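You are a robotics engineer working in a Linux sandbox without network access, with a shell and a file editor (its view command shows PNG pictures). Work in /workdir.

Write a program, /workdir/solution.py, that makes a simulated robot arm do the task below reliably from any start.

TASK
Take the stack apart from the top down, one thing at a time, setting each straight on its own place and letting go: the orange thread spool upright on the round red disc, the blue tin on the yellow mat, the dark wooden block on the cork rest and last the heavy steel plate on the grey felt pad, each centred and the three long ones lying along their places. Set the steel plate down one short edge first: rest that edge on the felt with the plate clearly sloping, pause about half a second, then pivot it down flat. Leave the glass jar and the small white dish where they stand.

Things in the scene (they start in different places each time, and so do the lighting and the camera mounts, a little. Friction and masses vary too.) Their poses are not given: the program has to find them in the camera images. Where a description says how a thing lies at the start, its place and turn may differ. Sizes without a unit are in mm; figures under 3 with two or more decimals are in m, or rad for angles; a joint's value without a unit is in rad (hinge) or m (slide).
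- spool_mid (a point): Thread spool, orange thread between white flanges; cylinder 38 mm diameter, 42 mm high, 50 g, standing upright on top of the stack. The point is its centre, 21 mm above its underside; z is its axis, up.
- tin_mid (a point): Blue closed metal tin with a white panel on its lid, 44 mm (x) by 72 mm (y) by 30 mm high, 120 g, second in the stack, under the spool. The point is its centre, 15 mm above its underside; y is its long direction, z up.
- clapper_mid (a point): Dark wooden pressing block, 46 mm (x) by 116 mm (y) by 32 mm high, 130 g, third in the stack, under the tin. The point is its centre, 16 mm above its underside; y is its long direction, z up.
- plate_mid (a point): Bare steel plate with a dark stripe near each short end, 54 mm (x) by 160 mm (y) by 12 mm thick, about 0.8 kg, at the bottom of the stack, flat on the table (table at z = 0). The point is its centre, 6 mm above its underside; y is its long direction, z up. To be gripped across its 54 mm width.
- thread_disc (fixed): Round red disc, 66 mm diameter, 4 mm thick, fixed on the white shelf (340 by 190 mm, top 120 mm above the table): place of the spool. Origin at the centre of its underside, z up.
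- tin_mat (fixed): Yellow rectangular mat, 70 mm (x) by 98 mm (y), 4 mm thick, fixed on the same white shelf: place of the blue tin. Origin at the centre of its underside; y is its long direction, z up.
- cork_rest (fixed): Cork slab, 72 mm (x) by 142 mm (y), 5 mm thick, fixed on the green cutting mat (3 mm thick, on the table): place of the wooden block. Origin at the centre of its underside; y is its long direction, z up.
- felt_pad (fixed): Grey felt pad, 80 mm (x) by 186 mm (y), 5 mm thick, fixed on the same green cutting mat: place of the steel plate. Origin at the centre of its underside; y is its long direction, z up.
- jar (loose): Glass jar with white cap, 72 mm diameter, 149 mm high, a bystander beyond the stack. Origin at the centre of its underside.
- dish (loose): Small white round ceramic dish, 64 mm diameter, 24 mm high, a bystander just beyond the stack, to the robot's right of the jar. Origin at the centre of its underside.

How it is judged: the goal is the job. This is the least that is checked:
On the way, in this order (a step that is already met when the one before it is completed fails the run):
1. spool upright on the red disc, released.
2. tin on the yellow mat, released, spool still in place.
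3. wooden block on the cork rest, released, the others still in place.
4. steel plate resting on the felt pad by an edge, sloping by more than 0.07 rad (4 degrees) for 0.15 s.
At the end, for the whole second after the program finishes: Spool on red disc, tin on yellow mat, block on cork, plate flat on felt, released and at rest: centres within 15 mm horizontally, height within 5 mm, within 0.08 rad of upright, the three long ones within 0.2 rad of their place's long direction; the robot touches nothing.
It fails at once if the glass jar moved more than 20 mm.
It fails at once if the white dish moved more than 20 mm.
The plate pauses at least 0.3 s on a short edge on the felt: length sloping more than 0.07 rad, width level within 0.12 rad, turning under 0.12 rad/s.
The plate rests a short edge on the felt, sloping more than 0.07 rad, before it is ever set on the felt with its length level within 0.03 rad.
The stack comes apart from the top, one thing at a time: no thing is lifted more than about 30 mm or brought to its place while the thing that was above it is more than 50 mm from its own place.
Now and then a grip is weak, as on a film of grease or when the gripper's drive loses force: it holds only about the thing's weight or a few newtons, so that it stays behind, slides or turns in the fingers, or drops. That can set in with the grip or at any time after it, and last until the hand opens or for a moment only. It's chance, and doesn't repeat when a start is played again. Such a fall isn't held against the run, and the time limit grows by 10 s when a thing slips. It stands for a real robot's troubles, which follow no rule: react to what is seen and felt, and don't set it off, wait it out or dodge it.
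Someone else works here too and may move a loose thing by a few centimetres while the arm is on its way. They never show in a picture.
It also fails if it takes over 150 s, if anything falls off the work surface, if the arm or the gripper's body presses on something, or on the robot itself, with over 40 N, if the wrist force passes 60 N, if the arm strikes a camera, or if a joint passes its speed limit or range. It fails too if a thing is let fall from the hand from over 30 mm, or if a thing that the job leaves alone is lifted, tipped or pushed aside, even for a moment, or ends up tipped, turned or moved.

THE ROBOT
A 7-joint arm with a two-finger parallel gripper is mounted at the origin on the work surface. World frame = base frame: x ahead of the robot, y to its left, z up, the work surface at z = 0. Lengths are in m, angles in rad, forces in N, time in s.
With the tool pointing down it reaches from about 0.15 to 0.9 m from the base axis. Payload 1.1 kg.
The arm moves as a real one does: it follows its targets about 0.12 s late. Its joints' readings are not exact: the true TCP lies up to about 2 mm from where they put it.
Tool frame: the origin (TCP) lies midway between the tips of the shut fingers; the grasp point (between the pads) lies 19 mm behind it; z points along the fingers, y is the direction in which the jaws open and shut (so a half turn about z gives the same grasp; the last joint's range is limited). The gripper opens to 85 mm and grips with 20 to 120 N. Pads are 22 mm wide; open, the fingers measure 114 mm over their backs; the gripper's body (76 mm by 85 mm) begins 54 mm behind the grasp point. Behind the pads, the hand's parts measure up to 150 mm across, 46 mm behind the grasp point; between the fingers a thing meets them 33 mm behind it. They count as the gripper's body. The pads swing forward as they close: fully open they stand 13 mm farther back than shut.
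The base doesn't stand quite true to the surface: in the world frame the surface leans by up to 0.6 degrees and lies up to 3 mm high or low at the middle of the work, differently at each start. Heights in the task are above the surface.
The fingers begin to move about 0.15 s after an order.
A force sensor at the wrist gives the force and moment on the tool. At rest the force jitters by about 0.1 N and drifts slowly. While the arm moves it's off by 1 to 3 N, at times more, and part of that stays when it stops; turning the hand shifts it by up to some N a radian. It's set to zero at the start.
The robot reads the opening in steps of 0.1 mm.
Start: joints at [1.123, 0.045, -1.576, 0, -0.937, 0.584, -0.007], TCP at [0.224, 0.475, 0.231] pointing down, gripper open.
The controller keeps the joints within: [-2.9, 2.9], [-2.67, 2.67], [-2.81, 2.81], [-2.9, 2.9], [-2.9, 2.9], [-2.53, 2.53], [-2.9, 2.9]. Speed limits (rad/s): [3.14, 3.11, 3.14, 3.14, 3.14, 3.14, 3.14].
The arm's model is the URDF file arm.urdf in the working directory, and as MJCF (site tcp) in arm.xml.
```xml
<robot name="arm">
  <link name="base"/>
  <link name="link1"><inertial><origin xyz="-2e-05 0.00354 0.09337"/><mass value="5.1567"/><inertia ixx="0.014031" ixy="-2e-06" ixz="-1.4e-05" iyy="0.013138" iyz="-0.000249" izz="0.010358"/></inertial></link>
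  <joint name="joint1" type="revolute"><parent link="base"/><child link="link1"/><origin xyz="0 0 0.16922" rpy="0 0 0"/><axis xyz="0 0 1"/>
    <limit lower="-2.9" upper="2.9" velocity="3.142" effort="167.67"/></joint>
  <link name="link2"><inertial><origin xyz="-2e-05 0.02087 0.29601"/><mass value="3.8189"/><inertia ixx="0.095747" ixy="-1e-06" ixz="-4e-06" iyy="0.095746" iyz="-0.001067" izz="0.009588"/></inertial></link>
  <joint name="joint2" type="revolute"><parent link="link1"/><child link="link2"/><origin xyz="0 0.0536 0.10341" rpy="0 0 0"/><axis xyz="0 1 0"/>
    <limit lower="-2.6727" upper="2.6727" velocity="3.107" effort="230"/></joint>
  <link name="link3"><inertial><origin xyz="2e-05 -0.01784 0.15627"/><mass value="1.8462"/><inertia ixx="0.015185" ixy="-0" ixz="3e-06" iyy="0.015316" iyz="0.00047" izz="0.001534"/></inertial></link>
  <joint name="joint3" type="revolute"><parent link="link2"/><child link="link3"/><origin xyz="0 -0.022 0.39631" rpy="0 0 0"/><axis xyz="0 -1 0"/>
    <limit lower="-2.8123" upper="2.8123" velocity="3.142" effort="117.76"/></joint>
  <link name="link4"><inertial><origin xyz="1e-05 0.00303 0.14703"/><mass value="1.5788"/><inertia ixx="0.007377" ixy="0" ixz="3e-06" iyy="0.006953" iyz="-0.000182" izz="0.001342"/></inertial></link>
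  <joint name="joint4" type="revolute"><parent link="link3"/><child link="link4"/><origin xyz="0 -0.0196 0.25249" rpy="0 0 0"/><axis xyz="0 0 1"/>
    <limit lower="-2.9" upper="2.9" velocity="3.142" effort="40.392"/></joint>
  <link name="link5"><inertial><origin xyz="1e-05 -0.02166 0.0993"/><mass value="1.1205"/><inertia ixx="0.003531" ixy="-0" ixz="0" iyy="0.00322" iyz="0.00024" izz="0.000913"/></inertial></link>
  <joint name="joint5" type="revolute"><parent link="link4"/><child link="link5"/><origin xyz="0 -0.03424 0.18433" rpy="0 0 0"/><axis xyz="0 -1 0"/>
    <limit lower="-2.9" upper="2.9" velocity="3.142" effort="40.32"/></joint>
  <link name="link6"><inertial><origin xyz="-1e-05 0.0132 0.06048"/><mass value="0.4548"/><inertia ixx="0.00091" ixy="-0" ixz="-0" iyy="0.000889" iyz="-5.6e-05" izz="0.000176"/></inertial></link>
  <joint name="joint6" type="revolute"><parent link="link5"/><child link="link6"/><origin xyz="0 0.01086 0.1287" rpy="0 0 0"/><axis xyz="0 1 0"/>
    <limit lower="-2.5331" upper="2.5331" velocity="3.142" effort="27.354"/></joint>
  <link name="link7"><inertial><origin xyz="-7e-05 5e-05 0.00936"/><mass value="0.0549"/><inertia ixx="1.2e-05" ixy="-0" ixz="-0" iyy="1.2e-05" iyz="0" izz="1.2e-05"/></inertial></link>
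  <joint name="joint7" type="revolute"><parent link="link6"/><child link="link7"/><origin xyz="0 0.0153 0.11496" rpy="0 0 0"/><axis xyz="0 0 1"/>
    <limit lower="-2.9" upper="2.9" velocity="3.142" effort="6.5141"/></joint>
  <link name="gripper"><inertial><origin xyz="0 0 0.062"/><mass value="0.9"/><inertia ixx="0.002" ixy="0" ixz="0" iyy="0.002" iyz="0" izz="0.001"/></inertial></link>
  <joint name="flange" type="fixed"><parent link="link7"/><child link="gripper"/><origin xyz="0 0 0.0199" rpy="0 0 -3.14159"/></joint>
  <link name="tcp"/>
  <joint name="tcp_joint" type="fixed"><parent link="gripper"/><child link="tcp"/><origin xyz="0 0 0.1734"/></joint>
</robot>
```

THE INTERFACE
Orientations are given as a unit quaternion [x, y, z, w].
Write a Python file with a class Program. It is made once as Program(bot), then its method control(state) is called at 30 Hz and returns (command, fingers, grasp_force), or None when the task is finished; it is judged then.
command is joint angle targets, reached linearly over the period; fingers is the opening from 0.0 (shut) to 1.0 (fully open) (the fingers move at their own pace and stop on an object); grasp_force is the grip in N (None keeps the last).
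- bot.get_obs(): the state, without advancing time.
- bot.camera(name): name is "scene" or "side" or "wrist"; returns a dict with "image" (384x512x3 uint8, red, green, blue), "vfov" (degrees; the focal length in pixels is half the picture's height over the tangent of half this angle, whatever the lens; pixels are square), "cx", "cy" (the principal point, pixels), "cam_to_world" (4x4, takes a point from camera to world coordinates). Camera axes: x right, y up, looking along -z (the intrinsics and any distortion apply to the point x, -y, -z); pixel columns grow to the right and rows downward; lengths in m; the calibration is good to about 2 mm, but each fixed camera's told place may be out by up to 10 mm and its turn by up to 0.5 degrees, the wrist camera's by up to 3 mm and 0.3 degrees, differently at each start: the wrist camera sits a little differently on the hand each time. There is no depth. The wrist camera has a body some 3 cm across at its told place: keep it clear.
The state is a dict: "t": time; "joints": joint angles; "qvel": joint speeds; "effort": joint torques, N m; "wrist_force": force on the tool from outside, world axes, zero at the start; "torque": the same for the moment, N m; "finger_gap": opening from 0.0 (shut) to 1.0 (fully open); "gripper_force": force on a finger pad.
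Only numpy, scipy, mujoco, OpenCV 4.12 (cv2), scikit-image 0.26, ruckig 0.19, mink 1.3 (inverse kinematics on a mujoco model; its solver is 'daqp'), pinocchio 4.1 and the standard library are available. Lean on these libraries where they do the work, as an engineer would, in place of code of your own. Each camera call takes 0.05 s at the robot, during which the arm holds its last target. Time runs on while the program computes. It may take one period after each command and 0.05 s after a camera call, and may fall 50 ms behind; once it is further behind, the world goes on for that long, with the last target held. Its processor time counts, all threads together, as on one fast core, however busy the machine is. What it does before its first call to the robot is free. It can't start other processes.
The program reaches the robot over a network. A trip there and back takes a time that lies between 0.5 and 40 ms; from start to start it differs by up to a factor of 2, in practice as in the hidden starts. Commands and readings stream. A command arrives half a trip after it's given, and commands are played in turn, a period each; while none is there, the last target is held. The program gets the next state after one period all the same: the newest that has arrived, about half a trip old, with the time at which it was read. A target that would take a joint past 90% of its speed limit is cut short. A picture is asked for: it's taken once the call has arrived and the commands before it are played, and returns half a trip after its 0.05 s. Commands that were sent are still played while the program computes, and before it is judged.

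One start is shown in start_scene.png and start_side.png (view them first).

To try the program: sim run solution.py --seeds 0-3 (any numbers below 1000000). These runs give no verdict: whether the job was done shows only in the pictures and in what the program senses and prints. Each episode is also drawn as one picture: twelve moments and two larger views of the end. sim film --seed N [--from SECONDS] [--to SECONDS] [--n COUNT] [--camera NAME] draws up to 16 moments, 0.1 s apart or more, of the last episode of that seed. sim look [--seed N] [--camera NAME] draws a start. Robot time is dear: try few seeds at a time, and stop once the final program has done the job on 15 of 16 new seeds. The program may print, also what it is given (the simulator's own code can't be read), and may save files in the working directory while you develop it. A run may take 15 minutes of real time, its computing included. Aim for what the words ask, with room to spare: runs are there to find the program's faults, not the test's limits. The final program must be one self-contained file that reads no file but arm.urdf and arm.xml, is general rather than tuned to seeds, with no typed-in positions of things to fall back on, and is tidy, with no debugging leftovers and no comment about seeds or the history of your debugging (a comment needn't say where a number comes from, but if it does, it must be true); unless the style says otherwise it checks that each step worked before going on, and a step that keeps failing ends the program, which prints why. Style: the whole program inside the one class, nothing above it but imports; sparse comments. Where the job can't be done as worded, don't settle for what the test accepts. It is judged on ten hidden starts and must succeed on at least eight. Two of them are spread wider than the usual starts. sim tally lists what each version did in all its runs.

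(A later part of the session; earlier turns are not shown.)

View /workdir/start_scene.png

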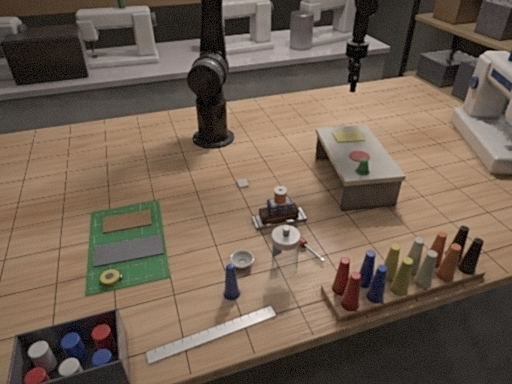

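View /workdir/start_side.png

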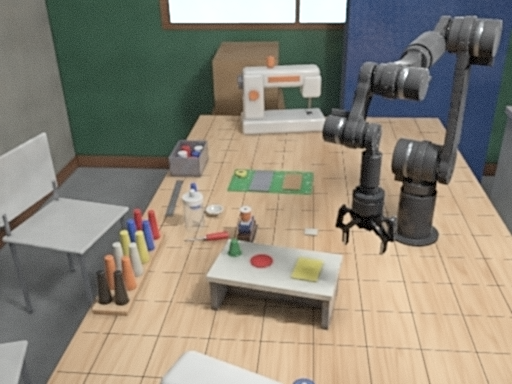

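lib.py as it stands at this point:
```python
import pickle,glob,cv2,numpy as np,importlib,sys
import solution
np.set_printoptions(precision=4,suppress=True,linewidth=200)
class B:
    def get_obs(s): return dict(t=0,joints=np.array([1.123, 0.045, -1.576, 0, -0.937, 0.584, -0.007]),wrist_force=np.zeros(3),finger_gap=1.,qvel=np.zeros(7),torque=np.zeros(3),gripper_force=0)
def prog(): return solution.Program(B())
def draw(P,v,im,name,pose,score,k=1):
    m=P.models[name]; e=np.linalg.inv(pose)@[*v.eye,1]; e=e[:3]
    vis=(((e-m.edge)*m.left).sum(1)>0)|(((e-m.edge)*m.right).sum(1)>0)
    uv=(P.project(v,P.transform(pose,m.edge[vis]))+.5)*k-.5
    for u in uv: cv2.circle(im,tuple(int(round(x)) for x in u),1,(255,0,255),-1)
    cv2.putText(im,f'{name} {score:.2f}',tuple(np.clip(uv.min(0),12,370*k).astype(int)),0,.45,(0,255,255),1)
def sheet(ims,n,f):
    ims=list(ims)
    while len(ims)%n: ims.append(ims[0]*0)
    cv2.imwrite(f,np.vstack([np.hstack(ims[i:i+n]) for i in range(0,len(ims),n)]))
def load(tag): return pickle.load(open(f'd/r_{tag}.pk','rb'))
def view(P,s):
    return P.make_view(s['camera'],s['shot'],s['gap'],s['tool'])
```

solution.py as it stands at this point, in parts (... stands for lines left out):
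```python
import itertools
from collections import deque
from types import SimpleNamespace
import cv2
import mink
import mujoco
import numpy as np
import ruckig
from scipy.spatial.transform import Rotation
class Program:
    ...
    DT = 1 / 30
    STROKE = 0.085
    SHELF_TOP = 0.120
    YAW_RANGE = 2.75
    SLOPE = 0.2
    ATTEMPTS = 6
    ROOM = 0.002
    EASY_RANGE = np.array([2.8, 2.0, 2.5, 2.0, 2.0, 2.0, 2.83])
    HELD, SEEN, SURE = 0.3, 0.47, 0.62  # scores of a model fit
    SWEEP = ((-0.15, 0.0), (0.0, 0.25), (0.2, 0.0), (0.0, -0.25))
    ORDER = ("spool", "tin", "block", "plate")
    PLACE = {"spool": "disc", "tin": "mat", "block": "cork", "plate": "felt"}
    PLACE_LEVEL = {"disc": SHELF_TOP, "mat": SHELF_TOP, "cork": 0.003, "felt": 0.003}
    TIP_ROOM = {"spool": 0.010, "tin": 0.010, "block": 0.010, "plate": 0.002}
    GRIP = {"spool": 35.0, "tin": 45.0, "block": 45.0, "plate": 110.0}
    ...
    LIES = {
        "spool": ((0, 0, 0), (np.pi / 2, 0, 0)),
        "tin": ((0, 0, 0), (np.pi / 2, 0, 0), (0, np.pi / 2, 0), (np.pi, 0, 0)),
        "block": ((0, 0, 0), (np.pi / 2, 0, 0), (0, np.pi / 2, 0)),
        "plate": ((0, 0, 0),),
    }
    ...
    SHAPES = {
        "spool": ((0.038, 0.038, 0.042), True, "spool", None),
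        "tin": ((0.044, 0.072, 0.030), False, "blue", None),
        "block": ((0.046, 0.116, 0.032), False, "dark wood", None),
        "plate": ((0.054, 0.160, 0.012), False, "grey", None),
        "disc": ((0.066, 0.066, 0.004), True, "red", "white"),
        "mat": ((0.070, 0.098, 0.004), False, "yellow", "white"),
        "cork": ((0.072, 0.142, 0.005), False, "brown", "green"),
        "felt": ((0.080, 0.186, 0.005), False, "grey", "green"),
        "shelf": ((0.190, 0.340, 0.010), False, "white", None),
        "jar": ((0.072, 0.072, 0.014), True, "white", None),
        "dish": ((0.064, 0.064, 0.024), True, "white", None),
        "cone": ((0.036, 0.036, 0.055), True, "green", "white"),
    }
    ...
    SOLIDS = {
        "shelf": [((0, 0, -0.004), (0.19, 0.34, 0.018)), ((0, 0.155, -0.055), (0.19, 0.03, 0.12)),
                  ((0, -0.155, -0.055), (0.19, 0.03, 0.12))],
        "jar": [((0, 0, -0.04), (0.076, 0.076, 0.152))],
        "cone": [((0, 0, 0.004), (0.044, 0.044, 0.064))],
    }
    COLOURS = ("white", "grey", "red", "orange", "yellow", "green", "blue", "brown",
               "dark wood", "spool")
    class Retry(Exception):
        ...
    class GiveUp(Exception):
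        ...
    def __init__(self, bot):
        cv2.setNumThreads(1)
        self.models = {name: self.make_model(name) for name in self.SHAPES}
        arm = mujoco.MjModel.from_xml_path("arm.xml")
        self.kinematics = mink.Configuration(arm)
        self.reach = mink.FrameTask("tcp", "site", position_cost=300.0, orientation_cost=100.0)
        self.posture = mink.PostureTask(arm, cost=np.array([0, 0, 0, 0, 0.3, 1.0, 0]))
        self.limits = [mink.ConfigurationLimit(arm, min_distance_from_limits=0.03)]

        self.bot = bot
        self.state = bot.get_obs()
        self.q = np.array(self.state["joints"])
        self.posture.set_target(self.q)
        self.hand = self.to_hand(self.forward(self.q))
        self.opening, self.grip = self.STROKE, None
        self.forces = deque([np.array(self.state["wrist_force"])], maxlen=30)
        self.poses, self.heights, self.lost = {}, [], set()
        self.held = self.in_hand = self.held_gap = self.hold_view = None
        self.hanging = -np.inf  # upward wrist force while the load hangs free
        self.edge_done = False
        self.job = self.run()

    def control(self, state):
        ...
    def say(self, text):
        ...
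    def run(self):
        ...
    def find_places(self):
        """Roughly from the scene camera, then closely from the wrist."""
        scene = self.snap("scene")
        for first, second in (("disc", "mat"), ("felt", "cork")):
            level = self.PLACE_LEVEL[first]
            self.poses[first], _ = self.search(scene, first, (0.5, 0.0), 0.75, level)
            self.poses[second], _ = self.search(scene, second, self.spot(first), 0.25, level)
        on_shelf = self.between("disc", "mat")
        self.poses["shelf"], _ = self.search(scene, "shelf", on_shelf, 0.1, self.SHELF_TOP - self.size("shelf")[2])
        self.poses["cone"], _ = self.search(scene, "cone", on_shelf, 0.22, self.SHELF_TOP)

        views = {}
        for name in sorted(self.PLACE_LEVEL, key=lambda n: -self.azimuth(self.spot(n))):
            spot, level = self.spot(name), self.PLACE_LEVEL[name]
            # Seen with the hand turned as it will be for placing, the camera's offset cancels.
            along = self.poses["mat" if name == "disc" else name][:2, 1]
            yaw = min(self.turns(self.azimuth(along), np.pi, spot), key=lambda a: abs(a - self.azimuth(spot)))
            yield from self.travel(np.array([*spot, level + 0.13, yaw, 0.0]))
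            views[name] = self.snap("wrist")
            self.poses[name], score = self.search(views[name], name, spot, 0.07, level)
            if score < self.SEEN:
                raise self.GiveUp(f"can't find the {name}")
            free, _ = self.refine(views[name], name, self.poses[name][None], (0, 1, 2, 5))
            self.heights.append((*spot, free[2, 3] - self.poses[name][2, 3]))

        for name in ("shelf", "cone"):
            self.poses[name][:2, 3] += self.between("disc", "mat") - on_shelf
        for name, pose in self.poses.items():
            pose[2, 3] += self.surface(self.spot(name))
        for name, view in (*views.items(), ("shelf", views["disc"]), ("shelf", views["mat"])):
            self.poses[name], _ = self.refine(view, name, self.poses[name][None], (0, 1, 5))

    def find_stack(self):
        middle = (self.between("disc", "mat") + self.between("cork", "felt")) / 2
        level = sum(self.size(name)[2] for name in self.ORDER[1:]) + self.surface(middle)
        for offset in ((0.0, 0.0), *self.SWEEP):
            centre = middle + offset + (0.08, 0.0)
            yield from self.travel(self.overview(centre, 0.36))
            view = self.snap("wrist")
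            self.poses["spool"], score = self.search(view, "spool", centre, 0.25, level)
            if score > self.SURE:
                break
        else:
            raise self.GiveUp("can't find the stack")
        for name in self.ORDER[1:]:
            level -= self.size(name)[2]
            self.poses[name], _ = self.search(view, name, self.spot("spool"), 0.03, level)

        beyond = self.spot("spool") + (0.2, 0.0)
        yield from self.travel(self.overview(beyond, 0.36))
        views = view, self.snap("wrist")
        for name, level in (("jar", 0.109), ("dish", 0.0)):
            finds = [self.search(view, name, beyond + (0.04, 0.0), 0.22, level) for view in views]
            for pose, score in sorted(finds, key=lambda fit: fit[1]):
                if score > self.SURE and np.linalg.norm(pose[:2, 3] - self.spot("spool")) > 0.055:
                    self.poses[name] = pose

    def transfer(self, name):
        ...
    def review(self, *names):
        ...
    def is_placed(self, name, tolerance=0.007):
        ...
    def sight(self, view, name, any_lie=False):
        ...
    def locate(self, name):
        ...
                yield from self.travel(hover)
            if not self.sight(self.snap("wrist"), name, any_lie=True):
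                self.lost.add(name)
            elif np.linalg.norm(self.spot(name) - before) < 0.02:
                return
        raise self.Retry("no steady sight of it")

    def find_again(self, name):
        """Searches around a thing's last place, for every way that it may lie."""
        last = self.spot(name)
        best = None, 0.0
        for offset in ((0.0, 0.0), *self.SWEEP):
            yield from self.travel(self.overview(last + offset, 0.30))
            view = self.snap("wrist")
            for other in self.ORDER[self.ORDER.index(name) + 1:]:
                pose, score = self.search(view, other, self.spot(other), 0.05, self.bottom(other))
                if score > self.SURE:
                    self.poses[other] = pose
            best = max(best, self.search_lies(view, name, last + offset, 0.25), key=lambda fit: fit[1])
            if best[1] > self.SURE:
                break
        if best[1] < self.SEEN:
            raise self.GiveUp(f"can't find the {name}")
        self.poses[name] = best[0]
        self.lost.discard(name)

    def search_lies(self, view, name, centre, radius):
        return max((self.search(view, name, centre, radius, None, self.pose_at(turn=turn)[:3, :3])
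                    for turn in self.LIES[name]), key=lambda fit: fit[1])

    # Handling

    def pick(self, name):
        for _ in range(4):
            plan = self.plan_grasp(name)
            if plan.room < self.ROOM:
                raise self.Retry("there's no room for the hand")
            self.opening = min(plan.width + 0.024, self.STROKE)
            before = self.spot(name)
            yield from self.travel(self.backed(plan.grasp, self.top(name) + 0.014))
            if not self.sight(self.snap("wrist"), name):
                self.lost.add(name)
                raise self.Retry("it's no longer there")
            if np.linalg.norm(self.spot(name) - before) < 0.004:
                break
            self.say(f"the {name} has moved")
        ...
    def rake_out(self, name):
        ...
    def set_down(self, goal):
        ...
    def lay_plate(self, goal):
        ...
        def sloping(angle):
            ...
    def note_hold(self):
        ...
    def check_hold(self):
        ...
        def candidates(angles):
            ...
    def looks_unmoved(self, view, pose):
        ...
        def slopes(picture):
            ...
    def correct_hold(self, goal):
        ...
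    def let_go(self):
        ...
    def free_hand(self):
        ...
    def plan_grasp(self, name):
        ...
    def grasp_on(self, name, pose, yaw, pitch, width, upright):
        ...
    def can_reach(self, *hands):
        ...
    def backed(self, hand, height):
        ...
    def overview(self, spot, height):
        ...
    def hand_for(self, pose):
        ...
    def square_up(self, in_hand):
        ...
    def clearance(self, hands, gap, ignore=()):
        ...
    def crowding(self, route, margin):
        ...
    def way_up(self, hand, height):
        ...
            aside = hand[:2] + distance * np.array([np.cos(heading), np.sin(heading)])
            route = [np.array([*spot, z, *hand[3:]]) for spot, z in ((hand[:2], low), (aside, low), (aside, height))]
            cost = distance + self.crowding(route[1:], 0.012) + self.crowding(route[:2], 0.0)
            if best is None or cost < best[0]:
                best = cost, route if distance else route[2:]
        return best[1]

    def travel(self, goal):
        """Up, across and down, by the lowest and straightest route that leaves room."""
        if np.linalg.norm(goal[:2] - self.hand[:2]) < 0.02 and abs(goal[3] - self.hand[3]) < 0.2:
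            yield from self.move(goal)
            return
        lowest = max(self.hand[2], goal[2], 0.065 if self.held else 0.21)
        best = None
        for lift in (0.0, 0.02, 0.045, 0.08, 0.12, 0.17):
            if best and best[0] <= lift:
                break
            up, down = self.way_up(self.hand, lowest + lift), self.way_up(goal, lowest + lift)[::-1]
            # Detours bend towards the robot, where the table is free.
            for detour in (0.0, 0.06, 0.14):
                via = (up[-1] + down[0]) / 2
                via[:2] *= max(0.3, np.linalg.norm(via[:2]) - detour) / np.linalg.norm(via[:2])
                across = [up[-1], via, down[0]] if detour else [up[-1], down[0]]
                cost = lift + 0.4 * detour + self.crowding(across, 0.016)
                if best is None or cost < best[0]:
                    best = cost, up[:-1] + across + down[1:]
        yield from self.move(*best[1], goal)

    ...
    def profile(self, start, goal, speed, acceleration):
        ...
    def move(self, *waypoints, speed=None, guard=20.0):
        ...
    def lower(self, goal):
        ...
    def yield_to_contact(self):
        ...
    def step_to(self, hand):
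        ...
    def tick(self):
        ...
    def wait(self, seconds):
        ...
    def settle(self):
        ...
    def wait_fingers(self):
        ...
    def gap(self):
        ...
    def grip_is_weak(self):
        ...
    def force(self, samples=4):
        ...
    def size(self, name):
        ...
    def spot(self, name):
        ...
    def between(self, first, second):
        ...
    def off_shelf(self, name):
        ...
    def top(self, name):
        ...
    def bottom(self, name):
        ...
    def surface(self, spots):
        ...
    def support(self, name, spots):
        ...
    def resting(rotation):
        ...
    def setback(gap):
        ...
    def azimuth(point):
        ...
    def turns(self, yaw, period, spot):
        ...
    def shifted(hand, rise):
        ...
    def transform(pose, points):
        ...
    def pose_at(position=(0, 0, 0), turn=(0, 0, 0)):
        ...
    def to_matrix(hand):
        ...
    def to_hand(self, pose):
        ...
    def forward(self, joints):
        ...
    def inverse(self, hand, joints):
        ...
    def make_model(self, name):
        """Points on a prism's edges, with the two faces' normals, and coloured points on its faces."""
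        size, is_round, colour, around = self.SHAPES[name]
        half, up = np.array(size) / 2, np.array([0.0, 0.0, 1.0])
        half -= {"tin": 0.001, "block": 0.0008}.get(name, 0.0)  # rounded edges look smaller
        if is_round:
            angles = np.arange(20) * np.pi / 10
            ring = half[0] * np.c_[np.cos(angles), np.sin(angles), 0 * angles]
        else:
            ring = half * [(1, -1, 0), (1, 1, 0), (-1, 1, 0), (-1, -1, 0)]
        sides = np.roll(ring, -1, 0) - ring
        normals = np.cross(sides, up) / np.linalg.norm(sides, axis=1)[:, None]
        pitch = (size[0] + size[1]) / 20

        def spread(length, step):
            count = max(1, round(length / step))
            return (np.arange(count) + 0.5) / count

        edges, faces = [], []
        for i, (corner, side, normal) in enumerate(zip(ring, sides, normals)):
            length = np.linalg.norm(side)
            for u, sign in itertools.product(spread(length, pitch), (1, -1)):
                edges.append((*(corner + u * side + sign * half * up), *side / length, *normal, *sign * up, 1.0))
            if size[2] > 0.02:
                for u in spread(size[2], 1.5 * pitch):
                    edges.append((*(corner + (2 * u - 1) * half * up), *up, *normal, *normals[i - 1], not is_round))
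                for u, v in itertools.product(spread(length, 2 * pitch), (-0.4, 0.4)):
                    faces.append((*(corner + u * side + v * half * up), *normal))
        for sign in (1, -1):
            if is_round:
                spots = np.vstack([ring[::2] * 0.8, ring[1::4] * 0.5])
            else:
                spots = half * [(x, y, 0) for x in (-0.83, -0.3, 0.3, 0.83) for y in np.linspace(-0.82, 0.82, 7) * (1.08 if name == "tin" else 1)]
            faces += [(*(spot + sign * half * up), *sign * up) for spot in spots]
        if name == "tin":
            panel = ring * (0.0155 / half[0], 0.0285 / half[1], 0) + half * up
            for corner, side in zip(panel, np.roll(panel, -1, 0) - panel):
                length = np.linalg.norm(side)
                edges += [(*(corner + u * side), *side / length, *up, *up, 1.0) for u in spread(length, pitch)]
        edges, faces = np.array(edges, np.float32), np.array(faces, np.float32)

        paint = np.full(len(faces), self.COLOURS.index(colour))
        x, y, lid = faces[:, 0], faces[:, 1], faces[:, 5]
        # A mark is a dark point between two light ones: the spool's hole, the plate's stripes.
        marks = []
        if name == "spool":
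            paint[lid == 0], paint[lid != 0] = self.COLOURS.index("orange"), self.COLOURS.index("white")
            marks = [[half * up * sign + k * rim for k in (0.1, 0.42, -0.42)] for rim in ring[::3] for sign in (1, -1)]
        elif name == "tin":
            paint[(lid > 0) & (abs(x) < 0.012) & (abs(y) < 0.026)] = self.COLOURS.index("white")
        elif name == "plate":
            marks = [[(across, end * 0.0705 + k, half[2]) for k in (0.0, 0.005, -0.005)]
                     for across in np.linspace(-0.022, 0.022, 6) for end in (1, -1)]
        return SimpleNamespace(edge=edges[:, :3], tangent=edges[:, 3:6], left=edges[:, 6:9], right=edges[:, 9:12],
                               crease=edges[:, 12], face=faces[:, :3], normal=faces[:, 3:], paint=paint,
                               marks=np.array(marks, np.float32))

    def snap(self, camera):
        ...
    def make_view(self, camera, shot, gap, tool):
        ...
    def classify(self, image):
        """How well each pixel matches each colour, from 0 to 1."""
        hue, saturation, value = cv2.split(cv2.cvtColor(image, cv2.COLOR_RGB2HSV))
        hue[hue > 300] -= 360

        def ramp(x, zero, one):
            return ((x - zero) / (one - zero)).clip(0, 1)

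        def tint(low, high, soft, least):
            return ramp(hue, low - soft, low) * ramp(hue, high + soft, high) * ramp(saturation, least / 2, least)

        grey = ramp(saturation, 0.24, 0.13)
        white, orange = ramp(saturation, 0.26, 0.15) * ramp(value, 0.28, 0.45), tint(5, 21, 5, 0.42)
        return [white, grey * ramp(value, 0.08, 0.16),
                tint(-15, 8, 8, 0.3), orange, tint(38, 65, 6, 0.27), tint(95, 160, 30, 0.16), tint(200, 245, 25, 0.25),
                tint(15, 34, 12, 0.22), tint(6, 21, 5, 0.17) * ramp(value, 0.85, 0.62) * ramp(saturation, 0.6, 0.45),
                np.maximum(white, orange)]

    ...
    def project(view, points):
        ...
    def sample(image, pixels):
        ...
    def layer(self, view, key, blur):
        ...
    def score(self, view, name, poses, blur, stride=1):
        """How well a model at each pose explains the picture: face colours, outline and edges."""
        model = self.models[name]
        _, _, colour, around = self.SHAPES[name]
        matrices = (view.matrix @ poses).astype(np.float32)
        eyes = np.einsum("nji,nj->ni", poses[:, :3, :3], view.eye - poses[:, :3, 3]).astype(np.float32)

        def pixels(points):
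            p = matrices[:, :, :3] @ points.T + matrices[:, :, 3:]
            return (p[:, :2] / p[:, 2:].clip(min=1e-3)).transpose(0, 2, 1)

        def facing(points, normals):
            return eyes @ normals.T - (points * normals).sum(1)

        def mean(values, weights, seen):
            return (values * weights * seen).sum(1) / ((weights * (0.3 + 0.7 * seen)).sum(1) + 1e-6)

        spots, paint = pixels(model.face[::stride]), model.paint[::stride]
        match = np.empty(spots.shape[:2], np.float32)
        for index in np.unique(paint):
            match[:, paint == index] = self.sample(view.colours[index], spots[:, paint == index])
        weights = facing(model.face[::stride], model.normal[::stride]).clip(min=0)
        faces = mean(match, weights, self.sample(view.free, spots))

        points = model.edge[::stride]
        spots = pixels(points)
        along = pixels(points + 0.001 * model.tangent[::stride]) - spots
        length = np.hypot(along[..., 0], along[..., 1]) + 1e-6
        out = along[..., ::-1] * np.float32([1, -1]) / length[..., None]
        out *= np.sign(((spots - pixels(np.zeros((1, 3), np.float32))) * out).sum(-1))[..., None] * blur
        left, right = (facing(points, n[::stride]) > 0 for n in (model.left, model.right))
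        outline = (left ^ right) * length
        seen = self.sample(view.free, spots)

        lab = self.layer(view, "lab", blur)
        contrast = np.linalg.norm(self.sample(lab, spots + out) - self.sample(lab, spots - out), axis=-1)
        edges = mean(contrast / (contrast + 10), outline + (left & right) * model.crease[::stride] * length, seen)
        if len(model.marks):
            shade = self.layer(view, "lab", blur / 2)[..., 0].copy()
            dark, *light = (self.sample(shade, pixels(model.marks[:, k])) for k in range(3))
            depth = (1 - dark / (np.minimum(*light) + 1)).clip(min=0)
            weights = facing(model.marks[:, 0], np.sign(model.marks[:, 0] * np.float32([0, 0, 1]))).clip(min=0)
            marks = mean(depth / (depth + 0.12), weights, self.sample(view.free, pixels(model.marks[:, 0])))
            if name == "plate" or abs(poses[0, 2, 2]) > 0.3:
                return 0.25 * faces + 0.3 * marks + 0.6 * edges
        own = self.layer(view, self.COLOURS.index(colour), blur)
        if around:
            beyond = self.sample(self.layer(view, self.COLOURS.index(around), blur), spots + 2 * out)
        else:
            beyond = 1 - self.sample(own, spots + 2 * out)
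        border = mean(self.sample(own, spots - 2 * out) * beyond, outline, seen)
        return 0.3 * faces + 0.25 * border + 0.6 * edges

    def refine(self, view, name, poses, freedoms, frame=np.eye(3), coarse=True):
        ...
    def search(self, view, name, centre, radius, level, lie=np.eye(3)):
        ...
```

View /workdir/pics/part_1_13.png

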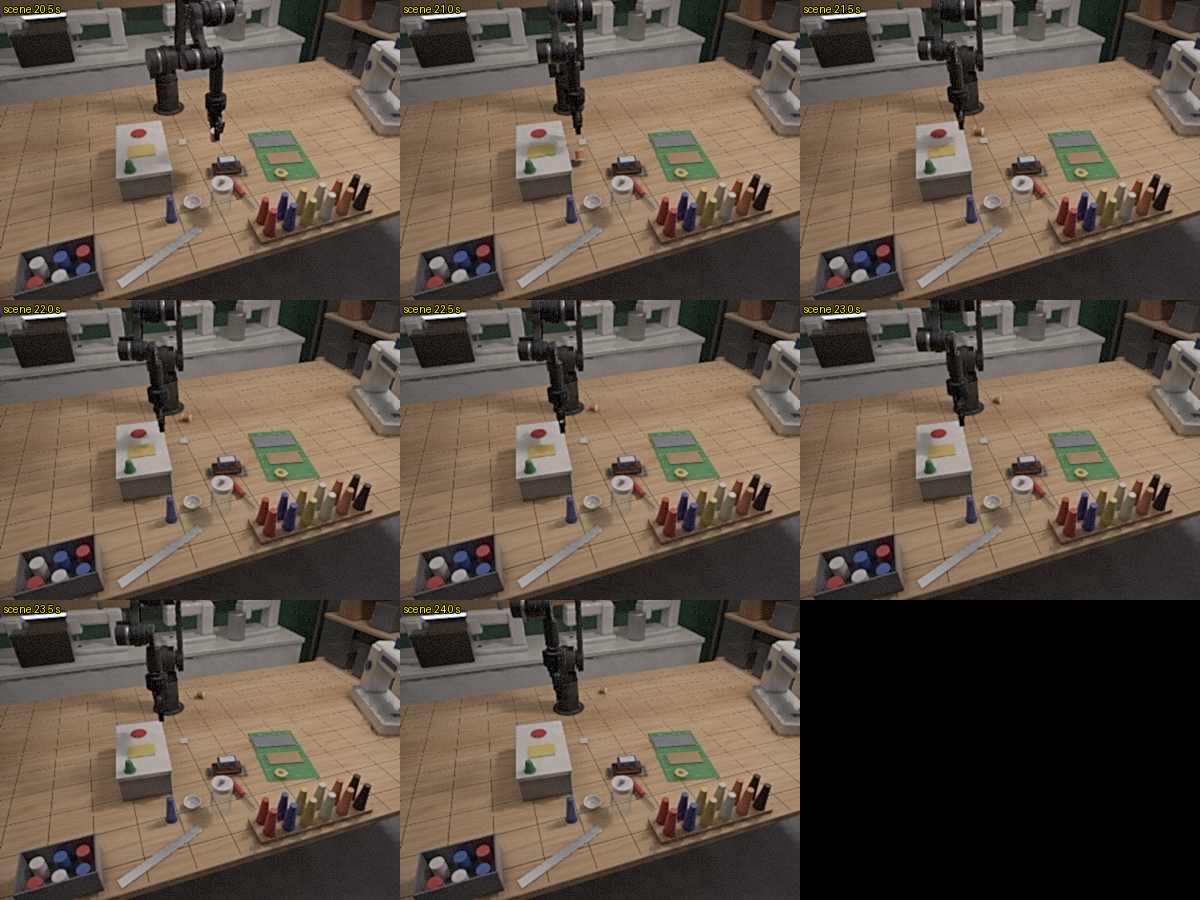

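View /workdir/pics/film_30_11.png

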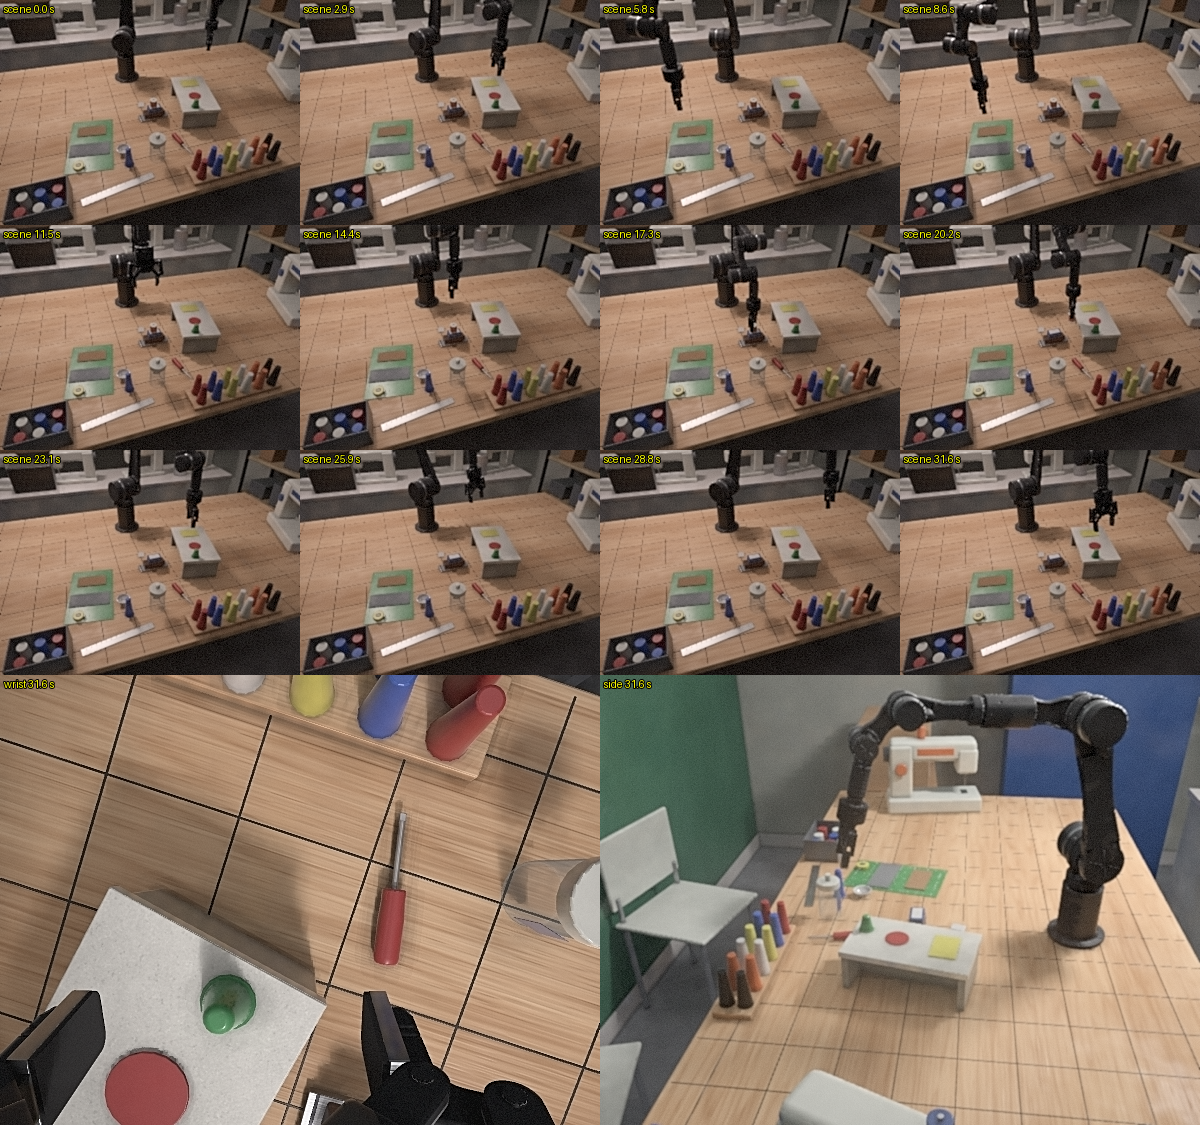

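```bash
cd /workdir; python - <<'E'
s=open('solution.py').read()
def rep(a,b):
    global s
    assert s.count(a)==1,(a,s.count(a)); s=s.replace(a,b)
rep('''            marks = [[half * up * sign + k * rim for k in (0.1, 0.42, -0.42)] for rim in ring[::3] for sign in (1, -1)]
''','''            marks = [sign * half * up + np.vstack([0.08 * rim, 0.45 * ring[::2]]) for rim in ring[::5] for sign in (1, -1)]
''')
rep("a dark point between two light ones","a dark point among light ones")
rep('''            dark, *light = (self.sample(shade, pixels(model.marks[:, k])) for k in range(3))
            depth = (1 - dark / (np.minimum(*light) + 1)).clip(min=0)
''','''            shades = self.sample(shade, pixels(model.marks.reshape(-1, 3))).reshape(len(poses), *model.marks.shape[:2])
            depth = (1 - shades[..., 0] / (shades[..., 1:].min(-1) + 1)).clip(min=0)
''')
a=s.index('            if name == "plate" or abs(poses'); b=s.index("        own = self.layer")
s=s[:a]+'''            if name == "plate" or abs(poses[0, 2, 2]) > 0.3:
                return 0.25 * faces + 0.3 * marks + 0.6 * edges
            return 0.55 * faces + 0.6 * edges  # a spool on its side is known by its thread
'''+s[b:]
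rep("tint(5, 21, 5, 0.42)","tint(12, 23, 5, 0.45)")
rep('''        if len(model.marks):''','''        if model.marks.size:''')
a=s.index("    def find_again"); b=s.index("    def search_lies")
s=s[:a]+'''    def find_again(self, name):
        """Searches for a thing, however it lies: where it was lost, where the fixed cameras hint, then around."""
        last = self.spot(name)
        hints = (self.hint(camera, name) for camera in self.first_views)
        best = None, 0.0
        for spot in itertools.chain([last], hints, last + self.SWEEP):
            if spot is None:
                continue
            yield from self.travel(self.overview(spot, 0.30))
            view = self.snap("wrist")
            for other in self.ORDER[self.ORDER.index(name) + 1:]:
                pose, score = self.search(view, other, self.spot(other), 0.05, self.bottom(other))
                if score > self.SURE:
                    self.poses[other] = pose
            best = max(best, self.search_lies(view, name, spot, 0.25), key=lambda fit: fit[1])
            if best[1] > self.SURE:
                break
        if best[1] < self.SEEN + 0.05:
            raise self.GiveUp(f"can't find the {name}")
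        self.poses[name] = best[0]
        self.lost.discard(name)

    def hint(self, camera, name):
        """The spot on the table where a fixed camera sees most of a thing's colour that wasn't there at first."""
        view, colour = self.snap(camera), self.COLOURS.index("orange" if name == "spool" else self.SHAPES[name][2])
        fresh = view.colours[colour] - cv2.dilate(self.first_views[camera].colours[colour], np.ones((5, 5)))
        axis = np.arange(-0.85, 0.85, 0.005)
        grid = np.dstack([*np.meshgrid(axis, axis), np.full((len(axis), len(axis)), 0.02)])
        radius = np.linalg.norm(grid, axis=-1)
        found = cv2.blur(self.sample(fresh.clip(min=0), self.project(view, grid)), (7, 7))
        found *= (radius > 0.15) & (radius < 0.85) & (np.abs(np.arctan2(grid[..., 1], grid[..., 0])) < 2.7)
        return grid.reshape(-1, 3)[found.argmax(), :2] if found.max() > 0.2 else None

'''+s[b:]
rep('''        scene = self.snap("scene")
''','''        self.first_views = {camera: self.snap(camera) for camera in ("scene", "side")}
        scene = self.first_views["scene"]
''')
rep("self.poses, self.heights, self.lost = {}, [], set()","self.poses, self.first_views, self.heights, self.lost = {}, {}, [], set()")
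rep('''        for name in self.ORDER[1:]:
            level -= self.size(name)[2]
            self.poses[name], _ = self.search(view, name, self.spot("spool"), 0.03, level)
''','''        self.poses["plate"], _ = self.search(view, "plate", self.spot("spool"), 0.03, self.surface(self.spot("spool")))
        for name, below in (("block", "plate"), ("tin", "block")):
            self.poses[name] = self.poses[below] @ self.pose_at((0, 0, (self.size(below)[2] + self.size(name)[2]) / 2))
''')
rep('''                across = [up[-1], via, down[0]] if detour else [up[-1], down[0]]
''','''                across = self.round_base([up[-1], via, down[0]] if detour else [up[-1], down[0]])
''')
rep('''    def travel(self, goal):''','''    def round_base(self, route):
        """The route itself, or an arc between its ends if it passes too near the robot's base."""
        ends = route[0], route[-1]
        radii = [np.linalg.norm(end[:2]) for end in ends]
        if np.linalg.norm(np.linspace(*ends, 20)[:, :2], axis=1).min() > min(0.25, min(radii) - 0.02):
            return route
        arc = np.linspace(*ends, 5)
        angles, radius = np.linspace(self.azimuth(ends[0]), self.azimuth(ends[1]), 5), np.linspace(*radii, 5).clip(min=0.32)
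        arc[1:-1, :2] = np.c_[radius * np.cos(angles), radius * np.sin(angles)][1:-1]
        return list(arc)

    def travel(self, goal):''')
open('solution.py','w').write(s)
E
cat > t7.py <<'E'
from lib import *
P=prog(); T=[];F=[]
for f_ in glob.glob('d/r_*'):
    r=pickle.load(open(f_,'rb'))
    for f in r['fits']:
        s=r['shots'][f['i']]
        if f['kind']!='search' or f['name']!='spool' or len(f['a'])<3: continue
        v=view(P,s); P.poses=f['poses']; P.heights=[(0,0,P.poses['felt'][2,3]-.0055),(1,0,P.poses['felt'][2,3]-.0055)]
        p,sc=P.search(v,'spool',*f['a']); false=(f_[4:-3] in('3907','39904') and s['t']>20)
        (F if false else T).append((round(float(sc),2),round(s['t']),f_[4:-3],'up' if p[2,2]>.9 else 'ly'))
print(sorted(T)[:10],[t for t in T if t[3]=='ly']); print(sorted(F)[-10:])
E
python t7.py
```

```text
[(0.39, 31, '13444', 'up'), (0.52, 11, '33719', 'up'), (0.75, 37, '13444', 'ly'), (0.77, 25, '23366', 'up'), (0.77, 25, '33412', 'up'), (0.78, 15, '23366', 'up'), (0.78, 16, '23366', 'up'), (0.78, 16, '39904', 'up'), (0.78, 17, '33719', 'up'), (0.78, 22, '13444', 'up')] [(0.79, 31, '13444', 'ly'), (0.81, 34, '13444', 'ly'), (0.75, 37, '13444', 'ly')]
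[(0.54, 36, '39904', 'up'), (0.55, 28, '3907', 'ly'), (0.55, 38, '39904', 'up'), (0.55, 38, '39904', 'up'), (0.55, 52, '39904', 'up'), (0.56, 31, '39904', 'up'), (0.56, 54, '39904', 'ly'), (0.57, 49, '39904', 'up'), (0.67, 38, '39904', 'ly'), (0.68, 36, '39904', 'ly')]
```

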